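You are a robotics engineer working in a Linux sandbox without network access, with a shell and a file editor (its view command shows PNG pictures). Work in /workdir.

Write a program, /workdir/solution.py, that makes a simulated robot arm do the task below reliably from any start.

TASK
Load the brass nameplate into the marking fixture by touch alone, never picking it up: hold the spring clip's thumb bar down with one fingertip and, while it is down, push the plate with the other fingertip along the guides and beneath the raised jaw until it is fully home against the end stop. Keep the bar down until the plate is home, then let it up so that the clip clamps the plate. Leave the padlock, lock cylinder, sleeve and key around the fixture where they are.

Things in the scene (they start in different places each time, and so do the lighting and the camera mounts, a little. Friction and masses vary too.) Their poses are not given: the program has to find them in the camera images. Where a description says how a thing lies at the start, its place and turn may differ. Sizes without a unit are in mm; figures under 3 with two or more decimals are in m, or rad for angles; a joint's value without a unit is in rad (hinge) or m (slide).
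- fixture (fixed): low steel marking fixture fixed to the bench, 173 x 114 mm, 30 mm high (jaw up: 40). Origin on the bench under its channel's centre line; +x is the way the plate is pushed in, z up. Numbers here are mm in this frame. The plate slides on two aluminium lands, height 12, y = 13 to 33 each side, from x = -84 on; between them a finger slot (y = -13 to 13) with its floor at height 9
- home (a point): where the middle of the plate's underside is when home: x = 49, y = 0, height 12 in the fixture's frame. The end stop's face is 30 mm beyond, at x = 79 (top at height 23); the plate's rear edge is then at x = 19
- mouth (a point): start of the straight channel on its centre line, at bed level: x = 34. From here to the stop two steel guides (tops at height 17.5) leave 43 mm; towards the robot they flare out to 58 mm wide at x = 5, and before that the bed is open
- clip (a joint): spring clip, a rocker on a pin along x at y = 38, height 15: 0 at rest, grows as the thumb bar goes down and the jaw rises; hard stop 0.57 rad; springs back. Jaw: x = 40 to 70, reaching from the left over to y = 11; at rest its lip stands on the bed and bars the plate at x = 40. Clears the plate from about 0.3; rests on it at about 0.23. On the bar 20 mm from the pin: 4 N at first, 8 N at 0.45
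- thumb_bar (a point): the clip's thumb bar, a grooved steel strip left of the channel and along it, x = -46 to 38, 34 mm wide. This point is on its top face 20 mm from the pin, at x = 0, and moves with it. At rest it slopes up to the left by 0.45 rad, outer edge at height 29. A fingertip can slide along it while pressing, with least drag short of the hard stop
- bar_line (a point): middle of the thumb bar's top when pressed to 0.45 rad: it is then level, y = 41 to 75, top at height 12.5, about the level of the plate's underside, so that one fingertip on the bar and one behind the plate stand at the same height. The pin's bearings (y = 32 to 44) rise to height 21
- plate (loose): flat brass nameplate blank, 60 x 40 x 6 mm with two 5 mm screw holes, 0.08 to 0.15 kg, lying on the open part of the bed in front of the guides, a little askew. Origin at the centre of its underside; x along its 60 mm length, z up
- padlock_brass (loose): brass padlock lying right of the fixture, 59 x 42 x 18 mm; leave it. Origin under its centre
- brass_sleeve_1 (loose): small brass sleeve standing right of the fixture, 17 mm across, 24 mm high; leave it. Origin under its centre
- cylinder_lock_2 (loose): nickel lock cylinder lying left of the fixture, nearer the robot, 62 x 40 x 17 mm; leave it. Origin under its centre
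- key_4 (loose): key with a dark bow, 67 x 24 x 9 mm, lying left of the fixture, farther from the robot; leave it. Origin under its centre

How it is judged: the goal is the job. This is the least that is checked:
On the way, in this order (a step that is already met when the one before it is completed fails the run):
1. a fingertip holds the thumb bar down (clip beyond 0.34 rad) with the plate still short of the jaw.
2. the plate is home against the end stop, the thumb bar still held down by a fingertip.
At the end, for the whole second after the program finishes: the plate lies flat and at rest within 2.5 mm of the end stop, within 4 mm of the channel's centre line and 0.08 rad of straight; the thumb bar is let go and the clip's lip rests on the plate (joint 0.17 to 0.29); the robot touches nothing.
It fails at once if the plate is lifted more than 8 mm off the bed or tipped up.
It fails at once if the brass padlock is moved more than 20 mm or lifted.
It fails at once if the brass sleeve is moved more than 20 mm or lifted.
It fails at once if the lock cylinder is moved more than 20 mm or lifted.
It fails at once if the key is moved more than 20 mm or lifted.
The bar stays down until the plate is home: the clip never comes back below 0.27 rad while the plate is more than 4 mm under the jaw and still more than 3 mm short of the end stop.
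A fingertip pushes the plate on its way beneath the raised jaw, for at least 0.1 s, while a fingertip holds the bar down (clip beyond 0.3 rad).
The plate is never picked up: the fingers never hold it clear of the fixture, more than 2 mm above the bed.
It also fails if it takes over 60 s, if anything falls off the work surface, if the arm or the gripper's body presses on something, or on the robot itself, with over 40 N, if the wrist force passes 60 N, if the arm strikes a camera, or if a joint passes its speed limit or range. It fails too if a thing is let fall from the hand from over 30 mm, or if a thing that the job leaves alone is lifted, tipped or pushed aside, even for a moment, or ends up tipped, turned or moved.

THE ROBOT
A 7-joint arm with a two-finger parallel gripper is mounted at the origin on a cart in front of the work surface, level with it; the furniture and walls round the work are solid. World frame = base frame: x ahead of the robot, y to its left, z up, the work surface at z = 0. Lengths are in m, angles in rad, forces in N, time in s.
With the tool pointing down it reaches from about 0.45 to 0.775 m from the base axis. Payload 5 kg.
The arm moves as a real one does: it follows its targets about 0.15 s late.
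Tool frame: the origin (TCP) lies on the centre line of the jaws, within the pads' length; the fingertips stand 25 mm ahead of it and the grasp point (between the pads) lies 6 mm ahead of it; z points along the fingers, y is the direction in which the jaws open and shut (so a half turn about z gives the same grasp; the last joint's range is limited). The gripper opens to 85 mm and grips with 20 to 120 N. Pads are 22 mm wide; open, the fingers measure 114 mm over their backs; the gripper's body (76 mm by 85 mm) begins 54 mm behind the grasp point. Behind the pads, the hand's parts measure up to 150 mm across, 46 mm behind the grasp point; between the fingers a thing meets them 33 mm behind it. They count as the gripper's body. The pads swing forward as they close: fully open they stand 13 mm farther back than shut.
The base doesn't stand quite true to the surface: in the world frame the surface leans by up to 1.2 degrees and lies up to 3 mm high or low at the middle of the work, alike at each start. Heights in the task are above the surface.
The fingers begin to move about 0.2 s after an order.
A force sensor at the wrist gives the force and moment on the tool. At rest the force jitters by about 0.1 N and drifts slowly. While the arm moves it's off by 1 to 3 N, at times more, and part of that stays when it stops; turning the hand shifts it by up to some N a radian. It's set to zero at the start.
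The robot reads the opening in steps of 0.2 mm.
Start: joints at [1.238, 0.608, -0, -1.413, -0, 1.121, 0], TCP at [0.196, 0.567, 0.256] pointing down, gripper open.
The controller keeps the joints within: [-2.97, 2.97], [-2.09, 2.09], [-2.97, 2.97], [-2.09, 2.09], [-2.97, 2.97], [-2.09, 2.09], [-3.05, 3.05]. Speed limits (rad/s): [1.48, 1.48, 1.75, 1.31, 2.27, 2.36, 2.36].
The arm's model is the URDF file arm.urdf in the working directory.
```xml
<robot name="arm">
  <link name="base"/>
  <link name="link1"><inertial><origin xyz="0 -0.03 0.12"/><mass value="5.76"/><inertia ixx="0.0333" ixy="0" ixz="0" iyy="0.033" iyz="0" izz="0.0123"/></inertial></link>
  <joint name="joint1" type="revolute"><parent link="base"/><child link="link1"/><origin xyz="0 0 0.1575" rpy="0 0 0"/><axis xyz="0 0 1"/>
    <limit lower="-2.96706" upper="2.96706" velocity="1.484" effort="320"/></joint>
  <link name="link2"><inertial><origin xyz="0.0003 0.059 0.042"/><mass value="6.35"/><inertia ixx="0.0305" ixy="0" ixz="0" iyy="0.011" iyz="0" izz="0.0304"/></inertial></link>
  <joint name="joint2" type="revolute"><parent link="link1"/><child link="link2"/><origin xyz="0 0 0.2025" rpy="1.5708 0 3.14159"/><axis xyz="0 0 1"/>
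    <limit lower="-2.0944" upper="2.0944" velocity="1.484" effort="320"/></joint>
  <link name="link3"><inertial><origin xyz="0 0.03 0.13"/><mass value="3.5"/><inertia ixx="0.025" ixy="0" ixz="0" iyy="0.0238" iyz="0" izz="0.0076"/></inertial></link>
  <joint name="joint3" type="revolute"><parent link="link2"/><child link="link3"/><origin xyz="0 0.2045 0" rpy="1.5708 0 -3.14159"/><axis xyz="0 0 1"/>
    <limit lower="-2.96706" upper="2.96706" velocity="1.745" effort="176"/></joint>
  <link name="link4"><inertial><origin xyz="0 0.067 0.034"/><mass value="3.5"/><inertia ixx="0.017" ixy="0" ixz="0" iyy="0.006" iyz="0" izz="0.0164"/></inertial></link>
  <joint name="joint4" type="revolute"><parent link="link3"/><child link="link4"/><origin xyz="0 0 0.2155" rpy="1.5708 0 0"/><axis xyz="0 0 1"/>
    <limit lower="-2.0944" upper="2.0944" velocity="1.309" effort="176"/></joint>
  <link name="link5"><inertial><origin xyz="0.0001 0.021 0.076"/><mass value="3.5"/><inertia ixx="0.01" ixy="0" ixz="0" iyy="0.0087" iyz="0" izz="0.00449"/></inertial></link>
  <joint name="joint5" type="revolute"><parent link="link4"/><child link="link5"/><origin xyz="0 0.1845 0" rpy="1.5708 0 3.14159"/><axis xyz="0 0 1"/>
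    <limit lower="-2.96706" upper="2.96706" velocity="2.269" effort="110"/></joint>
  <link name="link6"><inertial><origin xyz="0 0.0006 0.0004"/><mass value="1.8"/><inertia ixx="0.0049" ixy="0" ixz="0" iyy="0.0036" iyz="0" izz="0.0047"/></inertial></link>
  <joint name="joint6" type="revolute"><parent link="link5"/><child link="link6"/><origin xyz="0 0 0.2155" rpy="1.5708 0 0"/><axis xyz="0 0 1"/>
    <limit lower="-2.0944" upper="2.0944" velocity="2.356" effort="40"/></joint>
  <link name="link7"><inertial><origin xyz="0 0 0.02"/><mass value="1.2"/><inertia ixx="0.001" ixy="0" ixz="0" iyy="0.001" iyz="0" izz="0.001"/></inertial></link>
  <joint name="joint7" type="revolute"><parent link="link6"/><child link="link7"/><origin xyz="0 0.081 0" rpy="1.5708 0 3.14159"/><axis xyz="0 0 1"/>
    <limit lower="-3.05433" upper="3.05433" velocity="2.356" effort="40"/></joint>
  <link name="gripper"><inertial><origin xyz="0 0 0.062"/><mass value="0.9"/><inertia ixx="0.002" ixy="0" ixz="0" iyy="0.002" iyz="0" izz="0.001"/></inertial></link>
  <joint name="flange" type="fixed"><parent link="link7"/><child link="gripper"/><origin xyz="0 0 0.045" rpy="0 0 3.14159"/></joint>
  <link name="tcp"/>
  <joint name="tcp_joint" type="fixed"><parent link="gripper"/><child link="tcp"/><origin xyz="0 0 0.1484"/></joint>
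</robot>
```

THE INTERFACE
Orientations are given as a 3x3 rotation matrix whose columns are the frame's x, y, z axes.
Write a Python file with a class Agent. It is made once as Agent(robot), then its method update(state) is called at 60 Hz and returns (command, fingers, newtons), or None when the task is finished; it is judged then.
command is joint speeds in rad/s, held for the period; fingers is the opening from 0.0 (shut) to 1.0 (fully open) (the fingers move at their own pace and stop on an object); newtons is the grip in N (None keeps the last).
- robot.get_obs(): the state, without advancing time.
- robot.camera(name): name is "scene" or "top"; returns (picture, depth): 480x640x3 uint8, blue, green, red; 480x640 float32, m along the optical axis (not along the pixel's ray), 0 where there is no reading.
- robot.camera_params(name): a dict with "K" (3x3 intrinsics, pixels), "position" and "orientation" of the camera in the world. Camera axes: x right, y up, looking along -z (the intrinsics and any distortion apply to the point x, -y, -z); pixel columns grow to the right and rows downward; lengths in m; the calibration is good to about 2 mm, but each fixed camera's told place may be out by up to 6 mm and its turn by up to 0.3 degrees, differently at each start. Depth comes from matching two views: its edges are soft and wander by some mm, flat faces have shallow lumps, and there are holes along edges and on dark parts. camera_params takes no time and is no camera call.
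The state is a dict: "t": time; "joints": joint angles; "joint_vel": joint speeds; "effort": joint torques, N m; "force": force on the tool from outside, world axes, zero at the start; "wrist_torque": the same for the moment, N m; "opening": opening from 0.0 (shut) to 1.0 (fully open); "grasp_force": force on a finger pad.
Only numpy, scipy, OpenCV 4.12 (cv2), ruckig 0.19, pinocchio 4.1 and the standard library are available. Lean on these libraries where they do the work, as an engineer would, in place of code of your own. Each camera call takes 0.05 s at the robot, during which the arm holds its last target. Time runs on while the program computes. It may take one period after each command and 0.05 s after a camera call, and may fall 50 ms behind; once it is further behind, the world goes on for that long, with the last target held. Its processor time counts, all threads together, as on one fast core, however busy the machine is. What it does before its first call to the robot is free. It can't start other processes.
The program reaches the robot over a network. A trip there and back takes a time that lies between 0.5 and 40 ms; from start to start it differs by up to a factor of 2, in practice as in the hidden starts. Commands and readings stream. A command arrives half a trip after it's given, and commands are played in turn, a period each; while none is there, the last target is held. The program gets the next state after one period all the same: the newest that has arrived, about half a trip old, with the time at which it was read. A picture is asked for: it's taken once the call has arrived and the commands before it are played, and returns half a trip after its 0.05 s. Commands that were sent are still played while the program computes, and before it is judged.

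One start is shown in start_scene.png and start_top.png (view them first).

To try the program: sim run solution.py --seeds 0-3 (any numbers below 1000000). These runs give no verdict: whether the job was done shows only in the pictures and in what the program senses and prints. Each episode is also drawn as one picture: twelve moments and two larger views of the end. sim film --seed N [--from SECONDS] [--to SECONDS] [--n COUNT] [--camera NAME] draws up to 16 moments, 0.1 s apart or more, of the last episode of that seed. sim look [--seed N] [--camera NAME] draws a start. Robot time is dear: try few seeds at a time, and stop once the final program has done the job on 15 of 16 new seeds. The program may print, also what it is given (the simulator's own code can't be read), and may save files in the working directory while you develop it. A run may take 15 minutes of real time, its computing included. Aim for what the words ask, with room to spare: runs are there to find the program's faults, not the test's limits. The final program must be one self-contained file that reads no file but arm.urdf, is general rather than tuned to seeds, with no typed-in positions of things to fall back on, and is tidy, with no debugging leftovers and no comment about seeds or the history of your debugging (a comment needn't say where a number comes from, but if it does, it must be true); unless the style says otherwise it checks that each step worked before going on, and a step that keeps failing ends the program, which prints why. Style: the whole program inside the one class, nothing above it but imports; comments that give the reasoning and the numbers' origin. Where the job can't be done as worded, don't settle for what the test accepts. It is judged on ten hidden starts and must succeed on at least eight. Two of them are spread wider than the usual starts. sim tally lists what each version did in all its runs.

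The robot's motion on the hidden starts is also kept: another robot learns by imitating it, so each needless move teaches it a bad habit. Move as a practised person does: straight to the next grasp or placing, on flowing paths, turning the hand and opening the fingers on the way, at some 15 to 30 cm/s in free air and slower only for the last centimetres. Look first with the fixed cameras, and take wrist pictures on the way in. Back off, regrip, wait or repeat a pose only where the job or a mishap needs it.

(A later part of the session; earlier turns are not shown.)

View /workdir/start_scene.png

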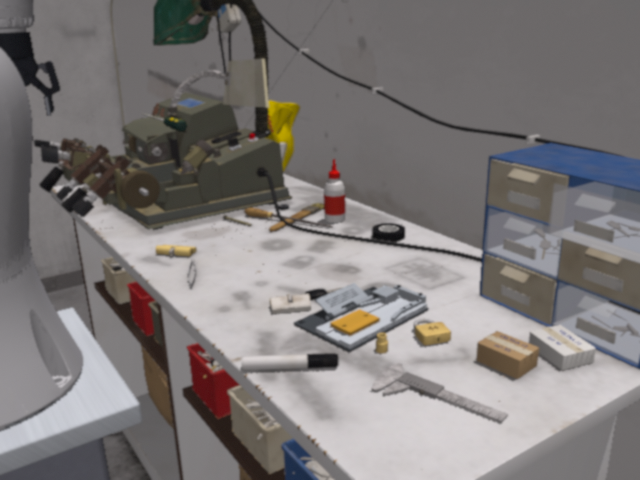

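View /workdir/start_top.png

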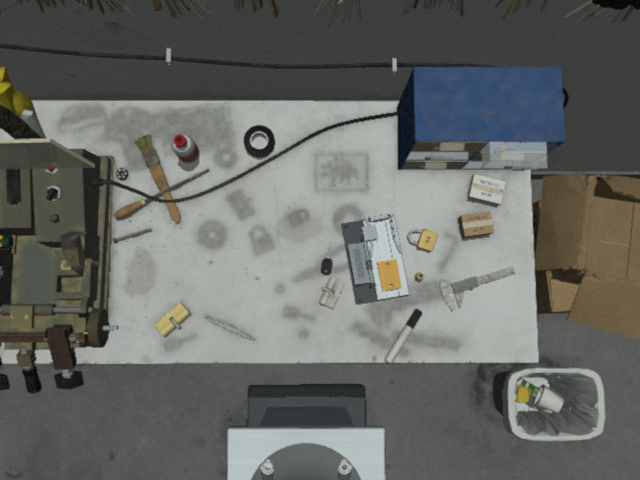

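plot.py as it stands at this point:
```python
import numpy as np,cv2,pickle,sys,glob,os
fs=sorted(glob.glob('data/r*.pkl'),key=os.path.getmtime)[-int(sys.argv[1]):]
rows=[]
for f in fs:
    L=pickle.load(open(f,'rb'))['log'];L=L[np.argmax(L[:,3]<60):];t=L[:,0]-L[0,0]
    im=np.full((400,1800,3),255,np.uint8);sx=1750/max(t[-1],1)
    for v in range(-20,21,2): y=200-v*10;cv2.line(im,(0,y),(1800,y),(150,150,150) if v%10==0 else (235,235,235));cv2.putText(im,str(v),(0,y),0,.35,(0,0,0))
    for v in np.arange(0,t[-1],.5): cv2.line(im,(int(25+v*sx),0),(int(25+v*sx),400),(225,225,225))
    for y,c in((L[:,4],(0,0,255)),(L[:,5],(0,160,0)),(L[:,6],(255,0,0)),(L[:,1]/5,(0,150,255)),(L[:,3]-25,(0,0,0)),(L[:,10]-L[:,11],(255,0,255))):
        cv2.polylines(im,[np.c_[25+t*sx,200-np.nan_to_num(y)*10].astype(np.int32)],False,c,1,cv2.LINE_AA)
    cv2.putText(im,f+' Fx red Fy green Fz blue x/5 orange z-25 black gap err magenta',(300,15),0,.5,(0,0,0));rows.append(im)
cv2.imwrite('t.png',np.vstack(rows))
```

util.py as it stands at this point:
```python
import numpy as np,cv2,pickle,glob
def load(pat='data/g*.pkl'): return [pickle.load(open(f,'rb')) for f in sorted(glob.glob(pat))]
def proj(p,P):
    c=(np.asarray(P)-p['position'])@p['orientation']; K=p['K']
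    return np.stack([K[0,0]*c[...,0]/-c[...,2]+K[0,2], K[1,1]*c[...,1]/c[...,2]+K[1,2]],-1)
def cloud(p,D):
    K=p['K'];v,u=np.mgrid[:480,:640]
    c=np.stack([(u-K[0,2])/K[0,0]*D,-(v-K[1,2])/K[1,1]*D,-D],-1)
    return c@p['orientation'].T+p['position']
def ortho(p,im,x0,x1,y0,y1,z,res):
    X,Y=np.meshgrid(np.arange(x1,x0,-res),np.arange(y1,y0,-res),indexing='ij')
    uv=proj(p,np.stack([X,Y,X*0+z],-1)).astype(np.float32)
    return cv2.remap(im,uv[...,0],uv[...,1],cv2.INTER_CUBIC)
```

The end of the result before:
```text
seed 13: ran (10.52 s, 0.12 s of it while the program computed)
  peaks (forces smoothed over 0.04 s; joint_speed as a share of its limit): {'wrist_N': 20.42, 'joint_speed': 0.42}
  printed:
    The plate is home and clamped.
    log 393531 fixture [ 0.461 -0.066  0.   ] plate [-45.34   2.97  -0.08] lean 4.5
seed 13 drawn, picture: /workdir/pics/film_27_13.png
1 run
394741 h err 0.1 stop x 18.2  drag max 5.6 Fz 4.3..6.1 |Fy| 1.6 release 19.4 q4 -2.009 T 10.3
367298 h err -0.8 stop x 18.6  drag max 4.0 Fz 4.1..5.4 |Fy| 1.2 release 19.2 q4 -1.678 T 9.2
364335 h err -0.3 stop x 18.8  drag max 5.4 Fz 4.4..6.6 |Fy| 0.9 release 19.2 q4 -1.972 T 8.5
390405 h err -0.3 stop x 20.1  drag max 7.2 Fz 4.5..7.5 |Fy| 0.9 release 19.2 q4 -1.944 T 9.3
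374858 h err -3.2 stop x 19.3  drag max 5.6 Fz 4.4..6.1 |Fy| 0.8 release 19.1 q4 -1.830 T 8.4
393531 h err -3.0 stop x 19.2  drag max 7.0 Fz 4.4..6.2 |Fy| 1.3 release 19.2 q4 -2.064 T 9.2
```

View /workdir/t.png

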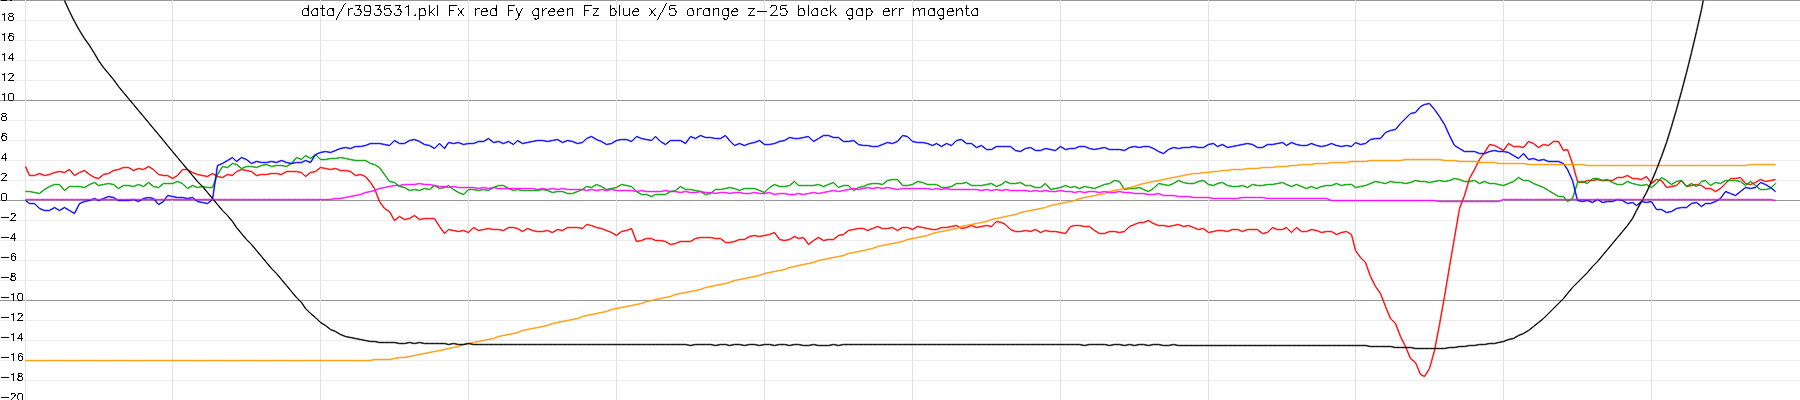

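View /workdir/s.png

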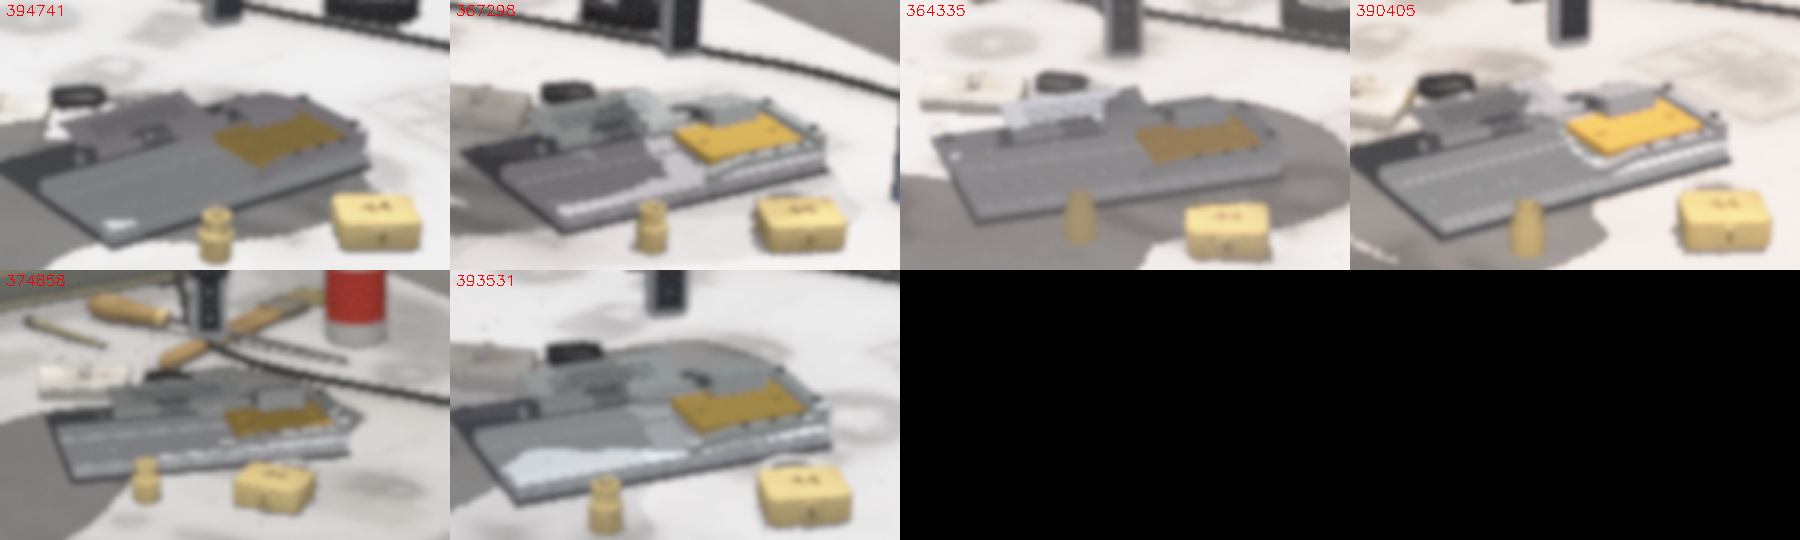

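```bash
cd /workdir; cat > fault.txt <<'E'

_B=Agent
class Agent(_B):
    n=0
    def look(s):
        _B.look(s)
        if MODE=='side': s.frame=s.frame*pin.SE3(np.eye(3),np.array([0,.0035,0]))
    def plan(s):
        _B.plan(s)
        if MODE=='lean': s.lean=np.radians(14)
    def press(s):
        ok=yield from _B.press(s); s.n+=1
        if MODE=='jam':
            s.height_error+=6.0
            yield from s.glide([s.start,0,s.PRESSED+s.height_error],35)
        return ok and not(MODE=='retry' and s.n==1)
    def job(s):
        try: yield from _B.job(s)
        except s.Failed as e: print('FAILED',e)
        s.done=len(s.log)
        q0=s.joints.copy();q1=s.trail[0].copy();q1[1]-=.1;qm=q0.copy();qm[1]-=.35
        for a,b,n in((q0,qm,50),(qm,q1,130)):
            for i in range(1,n+1):
                q=a+(b-a)*(1-np.cos(np.pi*i/n))/2;v=(q-s.joints)*60;s.joints=q;yield v,s.opening,None
        for i in range(15): yield np.zeros(7),s.opening,None
        im,_=s.robot.camera('top');g=cv2.GaussianBlur(im.astype(np.float32).mean(2),(0,0),.6);f=s.find_fixture(g)
        print('final plate',s.find_plate(im,f).round(2))
        X,Y=np.meshgrid(np.arange(120,-110,-.5),np.arange(150,-100,-.5),indexing='ij')
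        cv2.imwrite('data/top_%s.png'%MODE,s.rectify(im,np.dstack([X,Y,0*X+15]),f)); s.log=s.log[:s.done]
E
for m in lean:7 side:8 retry:9 jam:10; do (cat solution.py wrap.txt; echo "MODE='${m%:*}'"; cat fault.txt) > dev_f.py; echo == $m; sim run dev_f.py --seeds ${m#*:}; done; python plot.py 4; python -c "
import cv2,glob,numpy as np
cv2.imwrite('s.png',np.hstack([cv2.imread(f) for f in sorted(glob.glob('data/top_*.png'))]));print(sorted(glob.glob('data/top_*.png')))"
```

View /workdir/t.png

View /workdir/s.png

```text
== lean:7
seed 7: ran (13.39 s, 0.14 s of it while the program computed)
  peaks (forces smoothed over 0.04 s; joint_speed as a share of its limit): {'wrist_N': 19.87, 'joint_speed': 0.49}
  printed:
    The plate is home and clamped.
    final plate [ 4.83e+01 -1.51e+00 -1.00e-02]
    log 394452 fixture [0.532 0.109 0.003] plate [-42.92   2.39   0.06] lean 14.0
seed 7 drawn, picture: /workdir/pics/film_28_7.png
1 run
== side:8
seed 8: ran (13.2 s, 0.14 s of it while the program computed)
  peaks (forces smoothed over 0.04 s; joint_speed as a share of its limit): {'wrist_N': 19.56, 'joint_speed': 0.57}
  printed:
    The plate is home and clamped.
    final plate [47.89 -0.32 -0.06]
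    log 368683 fixture [ 0.497  0.006 -0.001] plate [-3.593e+01 -1.800e+00 -2.000e-02] lean 0.0
seed 8 drawn, picture: /workdir/pics/film_29_8.png
1 run
== retry:9
seed 9: ran (22.8 s, 0.23 s of it while the program computed)
  peaks (forces smoothed over 0.04 s; joint_speed as a share of its limit): {'wrist_N': 27.78, 'joint_speed': 0.62}
  printed:
    The plate is home and clamped.
    final plate [4.85e+01 2.60e-01 2.00e-02]
    log 367429 fixture [ 0.547 -0.049 -0.003] plate [-37.69   2.46   0.07] lean 0.0
seed 9 drawn, picture: /workdir/pics/film_30_9.png
1 run
== jam:10
seed 10: ran (14.88 s, 0.17 s of it while the program computed)
  peaks (forces smoothed over 0.04 s; joint_speed as a share of its limit): {'wrist_N': 4.96, 'joint_speed': 0.68}
  printed:
    FAILED the end stop was not felt: the finger is not behind the plate
    final plate [-40.15  -3.28   0.06]
    log 382460 fixture [ 0.505 -0.11  -0.005] plate [-40.16  -3.31   0.06] lean 0.0
seed 10 drawn, picture: /workdir/pics/film_31_10.png
1 run
['data/top_jam.png', 'data/top_lean.png', 'data/top_retry.png', 'data/top_side.png']
```

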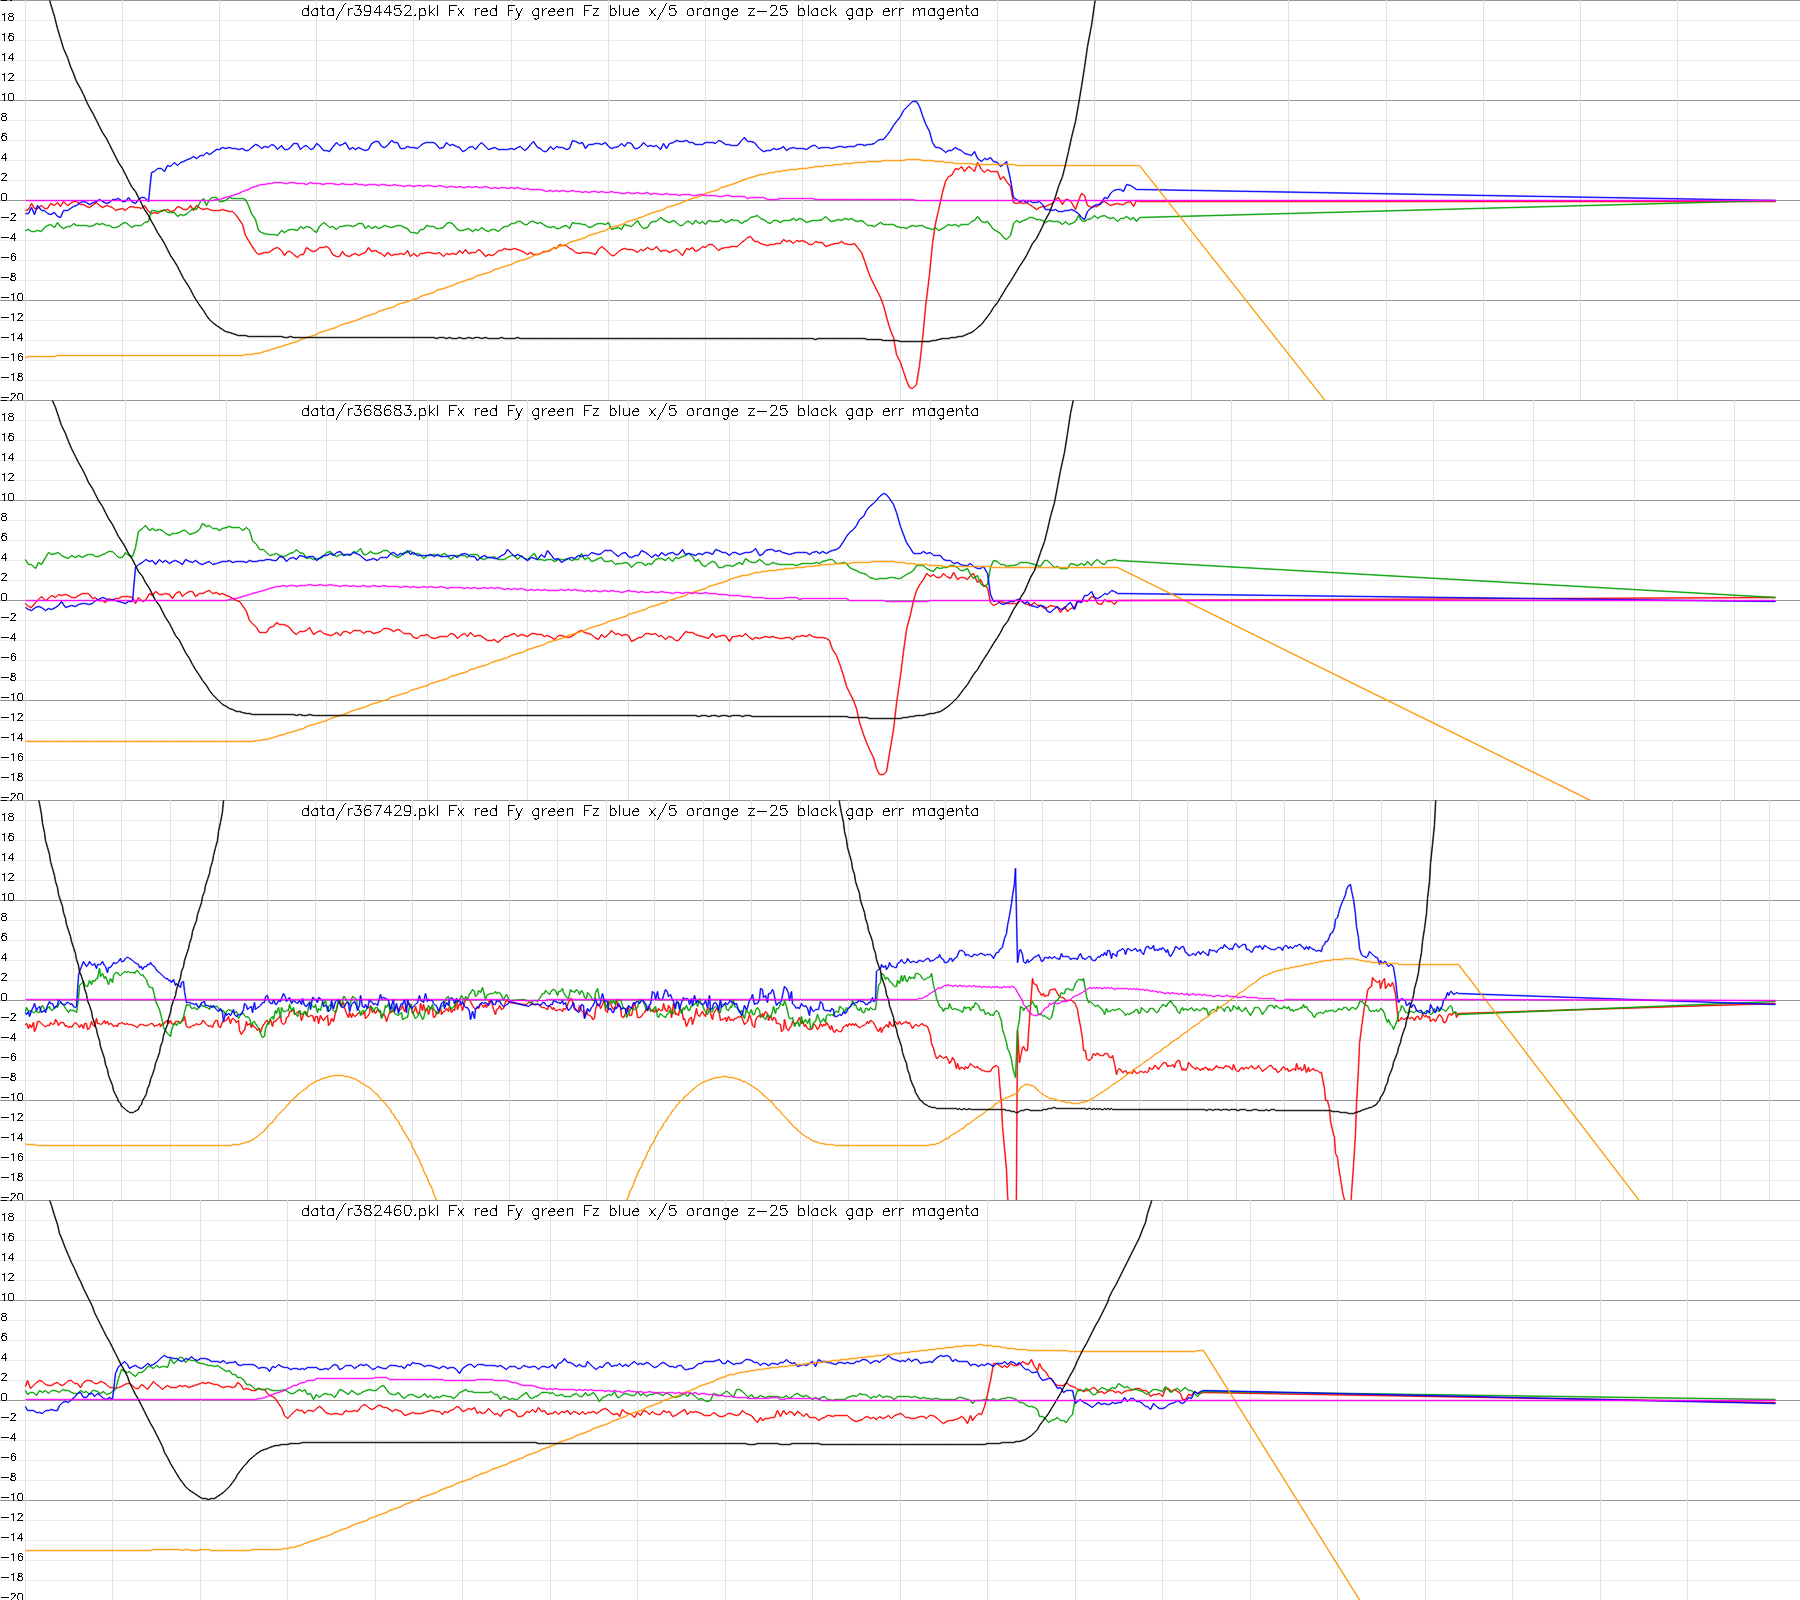

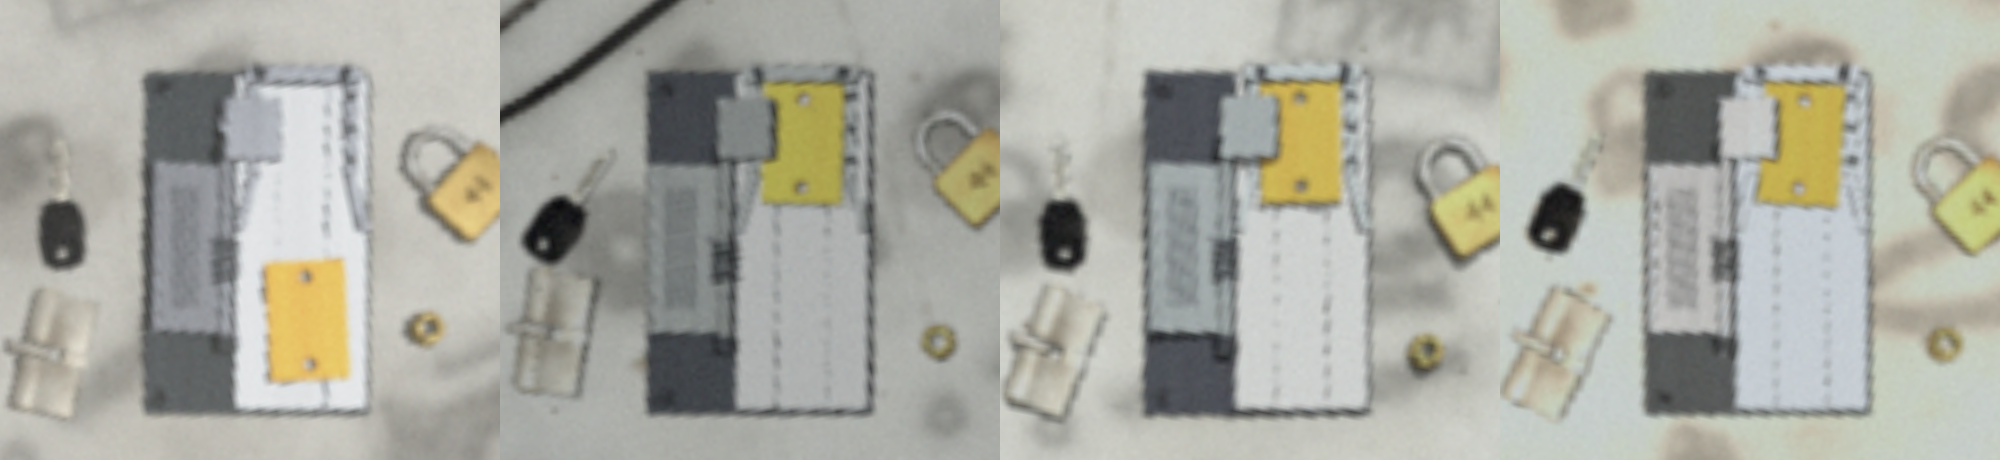

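```bash
cd /workdir; python - <<'E'
import numpy as np,pickle
d=pickle.load(open('data/r367429.pkl','rb'));L=d['log'];F=d['frame'];np.set_printoptions(precision=2,suppress=True,linewidth=200,threshold=100000)
i=np.argmax(L[:,4]<-10)
tcp=(L[:,19:22]-F[:3,3])@F[:3,:3]*1e3
b=slice(i-14,i-4);f0=L[b,4:7].mean(0);t0=L[b,22:25].mean(0)
print(np.c_[L[:,:9],tcp[:,:2],(L[:,22:25]-t0)*1e3][i-8:i+22])
E
sim film --seed 9 --from 12.2 --to 13.7 --n 12 --camera scene
```

```text
[[   13.2    -54.8      3.87    14.09    -7.2     -1.29     4.59   -48.48     0.     -46.42    36.88    -2.95    -1.38     7.  ]
 [   13.22   -54.2      3.89    14.07    -7.15    -1.54     4.52   -47.89     0.     -45.94    36.85     3.94    -0.96     6.61]
 [   13.23   -53.6      3.91    14.06    -6.99    -1.42     4.41   -47.31     0.     -45.46    36.83    -2.99    -2.22     1.01]
 [   13.25   -53.04     3.87    14.08    -6.68    -1.5      4.14   -46.73     0.     -44.99    36.8     -5.1      5.2     -3.34]
 [   13.27   -52.44     3.88    14.06    -6.63    -1.21     4.38   -46.14     0.     -44.51    36.78    -6.32     8.07    -6.34]
 [   13.28   -51.88     3.84    14.09    -6.53    -1.04     4.75   -45.56     0.     -44.03    36.75    -2.03    -5.49    -4.04]
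 [   13.3    -51.28     3.86    14.07    -6.77    -1.22     4.73   -44.98     0.     -43.56    36.73   -15.99     2.2     -6.29]
 [   13.32   -50.7      3.88    14.06    -8.21    -1.6      5.03   -44.39     0.     -43.09    36.7   -137.08   370.68   -57.79]
 [   13.33   -50.21     3.83    14.07   -10.43    -2.19     5.18   -43.81     0.     -42.69    36.67  -296.42   764.7   -118.4 ]
 [   13.35   -49.74     3.83    14.03   -12.61    -2.91     5.35   -43.23     0.     -42.33    36.63  -432.35  1199.5   -168.52]
 [   13.37   -49.35     3.77    14.03   -14.83    -3.53     6.13   -42.64     0.     -42.01    36.58  -588.72  1650.47  -231.76]
 [   13.38   -48.93     3.77    13.98   -16.97    -4.2      6.65   -42.06     0.     -41.71    36.53  -746.74  2109.97  -300.83]
 [   13.4    -48.58     3.69    13.96   -19.41    -4.82     7.41   -41.48     0.     -41.42    36.48  -915.74  2619.86  -369.68]
 [   13.42   -48.2      3.69    13.91   -21.77    -5.26     8.48   -40.91     0.     -41.15    36.42 -1084.26  3158.57  -448.7 ]
 [   13.43   -47.87     3.61    13.89   -24.51    -5.98     9.61   -40.43     0.     -40.89    36.36 -1253.08  3710.28  -537.11]
 [   13.45   -47.55     3.54    13.87   -26.72    -6.63    10.46   -40.14     0.     -40.64    36.3  -1432.22  4289.59  -619.58]
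 [   13.47   -47.2      3.53    13.81   -29.62    -7.41    11.63   -40.13     0.     -40.4     36.24 -1603.85  4884.95  -703.76]
 [   13.48   -46.9      3.45    13.79   -32.36    -7.72    13.11   -40.49     0.     -40.17    36.18 -1782.73  5487.78  -799.78]
 [   13.5    -46.13     3.5     13.72    -3.07    -2.95     3.76   -41.23     0.     -39.57    36.12  -209.43   -95.09    -3.04]
 [   13.52   -44.87     3.59    13.82    -6.29    -1.94     4.96   -42.27     0.     -38.47    36.16  -181.87   168.7    -23.53]
 [   13.53   -43.89     3.59    13.92    -5.78    -0.66     5.02   -43.53     0.     -37.59    36.18   -70.8    -78.54     9.33]
 [   13.55   -43.09     3.68    13.97    -4.76    -0.75     4.51   -44.9      0.     -36.91    36.22   -49.37  -190.75    14.64]
 [   13.57   -42.53     3.76    13.99    -4.68    -1.02     3.9    -46.29     0.     -36.45    36.25   -47.64  -167.56     6.  ]
 [   13.58   -42.24     3.78    14.03    -5.03    -0.72     3.68   -47.61     0.     -36.19    36.27   -32.64  -177.32     8.82]
 [   13.6    -42.13     3.86    14.      -5.03    -0.65     4.04   -48.78     0.     -36.12    36.29    39.98  -159.08    31.69]
 [   13.62   -42.26     3.86    14.01    -3.35    -0.6      3.79   -49.68     0.     -36.21    36.28    40.26  -587.86   -18.82]
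 [   13.63   -42.56     3.95    13.95    -0.64    -0.45     3.99   -50.27     0.     -36.51    36.3     88.45 -1187.37  -105.24]
 [   13.65   -42.86     3.99    13.97     2.16    -0.2      4.08   -50.57     0.     -36.74    36.33   147.71 -1603.82  -158.62]
 [   13.67   -43.26     4.11    13.96     1.7     -0.35     4.3    -50.68     0.     -37.09    36.36    83.   -1569.23  -167.57]
 [   13.68   -43.85     4.17    13.97     1.56    -0.72     4.38   -50.7      0.     -37.58    36.4     48.33 -1576.85  -172.81]]
picture: /workdir/pics/part_0_9.png
```

```bash
cd /workdir; sim film --seed 9 --from 12.9 --to 13.7 --n 4 --camera scene; ls -t pics | head -2; python -c "
import cv2;print(cv2.imread('pics/part_0_9.png').shape)"
```

```text
picture: /workdir/pics/part_1_9.png
part_1_9.png
part_0_9.png
(675, 1200, 3)
```

```bash
cd /workdir; python -c "
import cv2;a=cv2.imread('pics/part_1_9.png');print(a.shape);cv2.imwrite('s.png',cv2.resize(a,None,fx=1.4,fy=1.4))"
```

View /workdir/s.png

```text
(900, 1200, 3)
```

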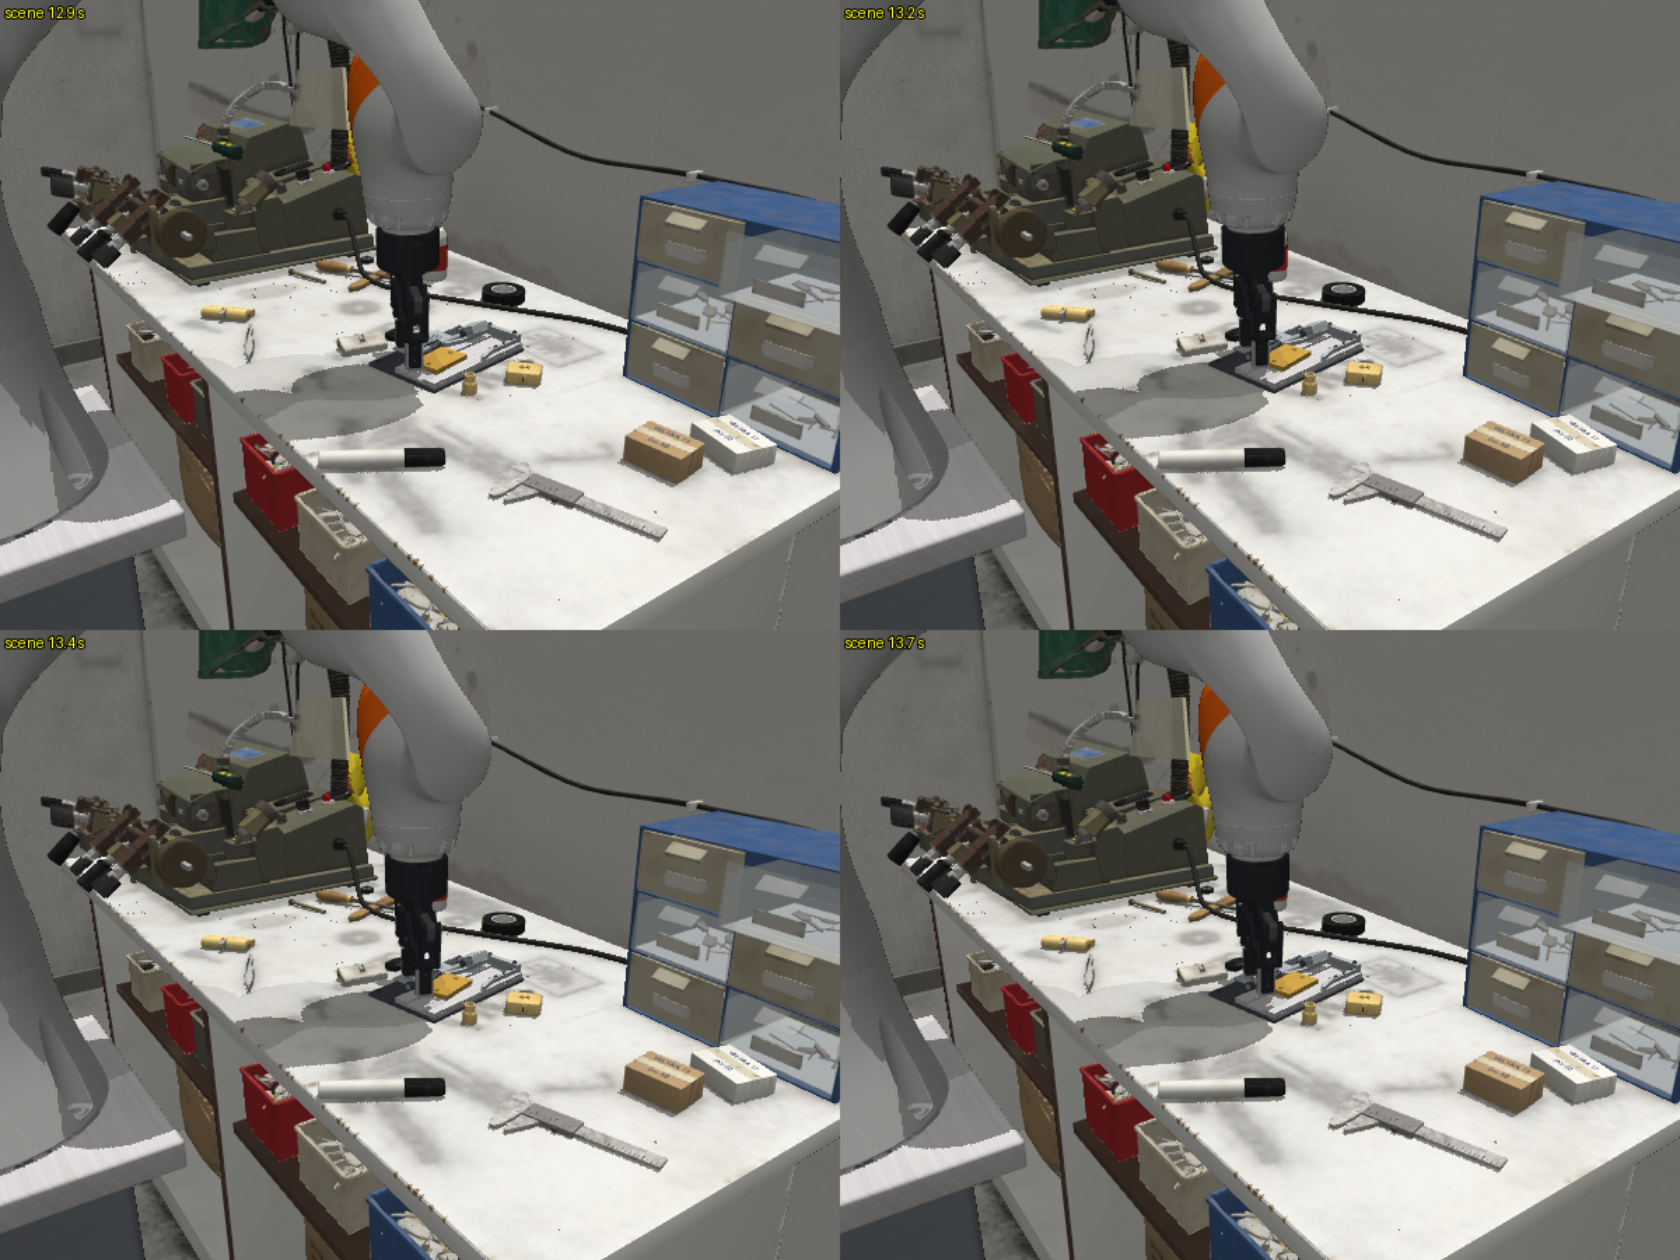

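```bash
cd /workdir; cat > rf.py <<'E'
from util import *
import sys
d=pickle.load(open('data/r%s.pkl'%sys.argv[1],'rb'));F=d['frame'];a=cv2.imread(sys.argv[2]);out=[];o2=[]
for r in(0,1):
  for c in(0,1):
    im=a[r*450:r*450+450,c*600:c*600+600]
    X,Y=np.meshgrid(np.arange(.09,-.09,-.00025),np.arange(.055,-.055,-.00025),indexing='ij')
    P=np.dstack([X,Y,0*X+.018])@F[:3,:3].T+F[:3,3];uv=((proj(d['scene_p'],P)+.5)*600/640-.5).astype(np.float32)
    out.append(cv2.remap(im,uv,None,cv2.INTER_CUBIC))
    u,v=uv[360,220].astype(int);o2.append(cv2.resize(im[v-30:v+25,u-35:u+20],(440,440),interpolation=cv2.INTER_NEAREST))
cv2.imwrite('s.png',np.vstack([np.hstack(out),np.hstack(o2)]))
E
python rf.py 367429 pics/part_1_9.png
```

View /workdir/s.png

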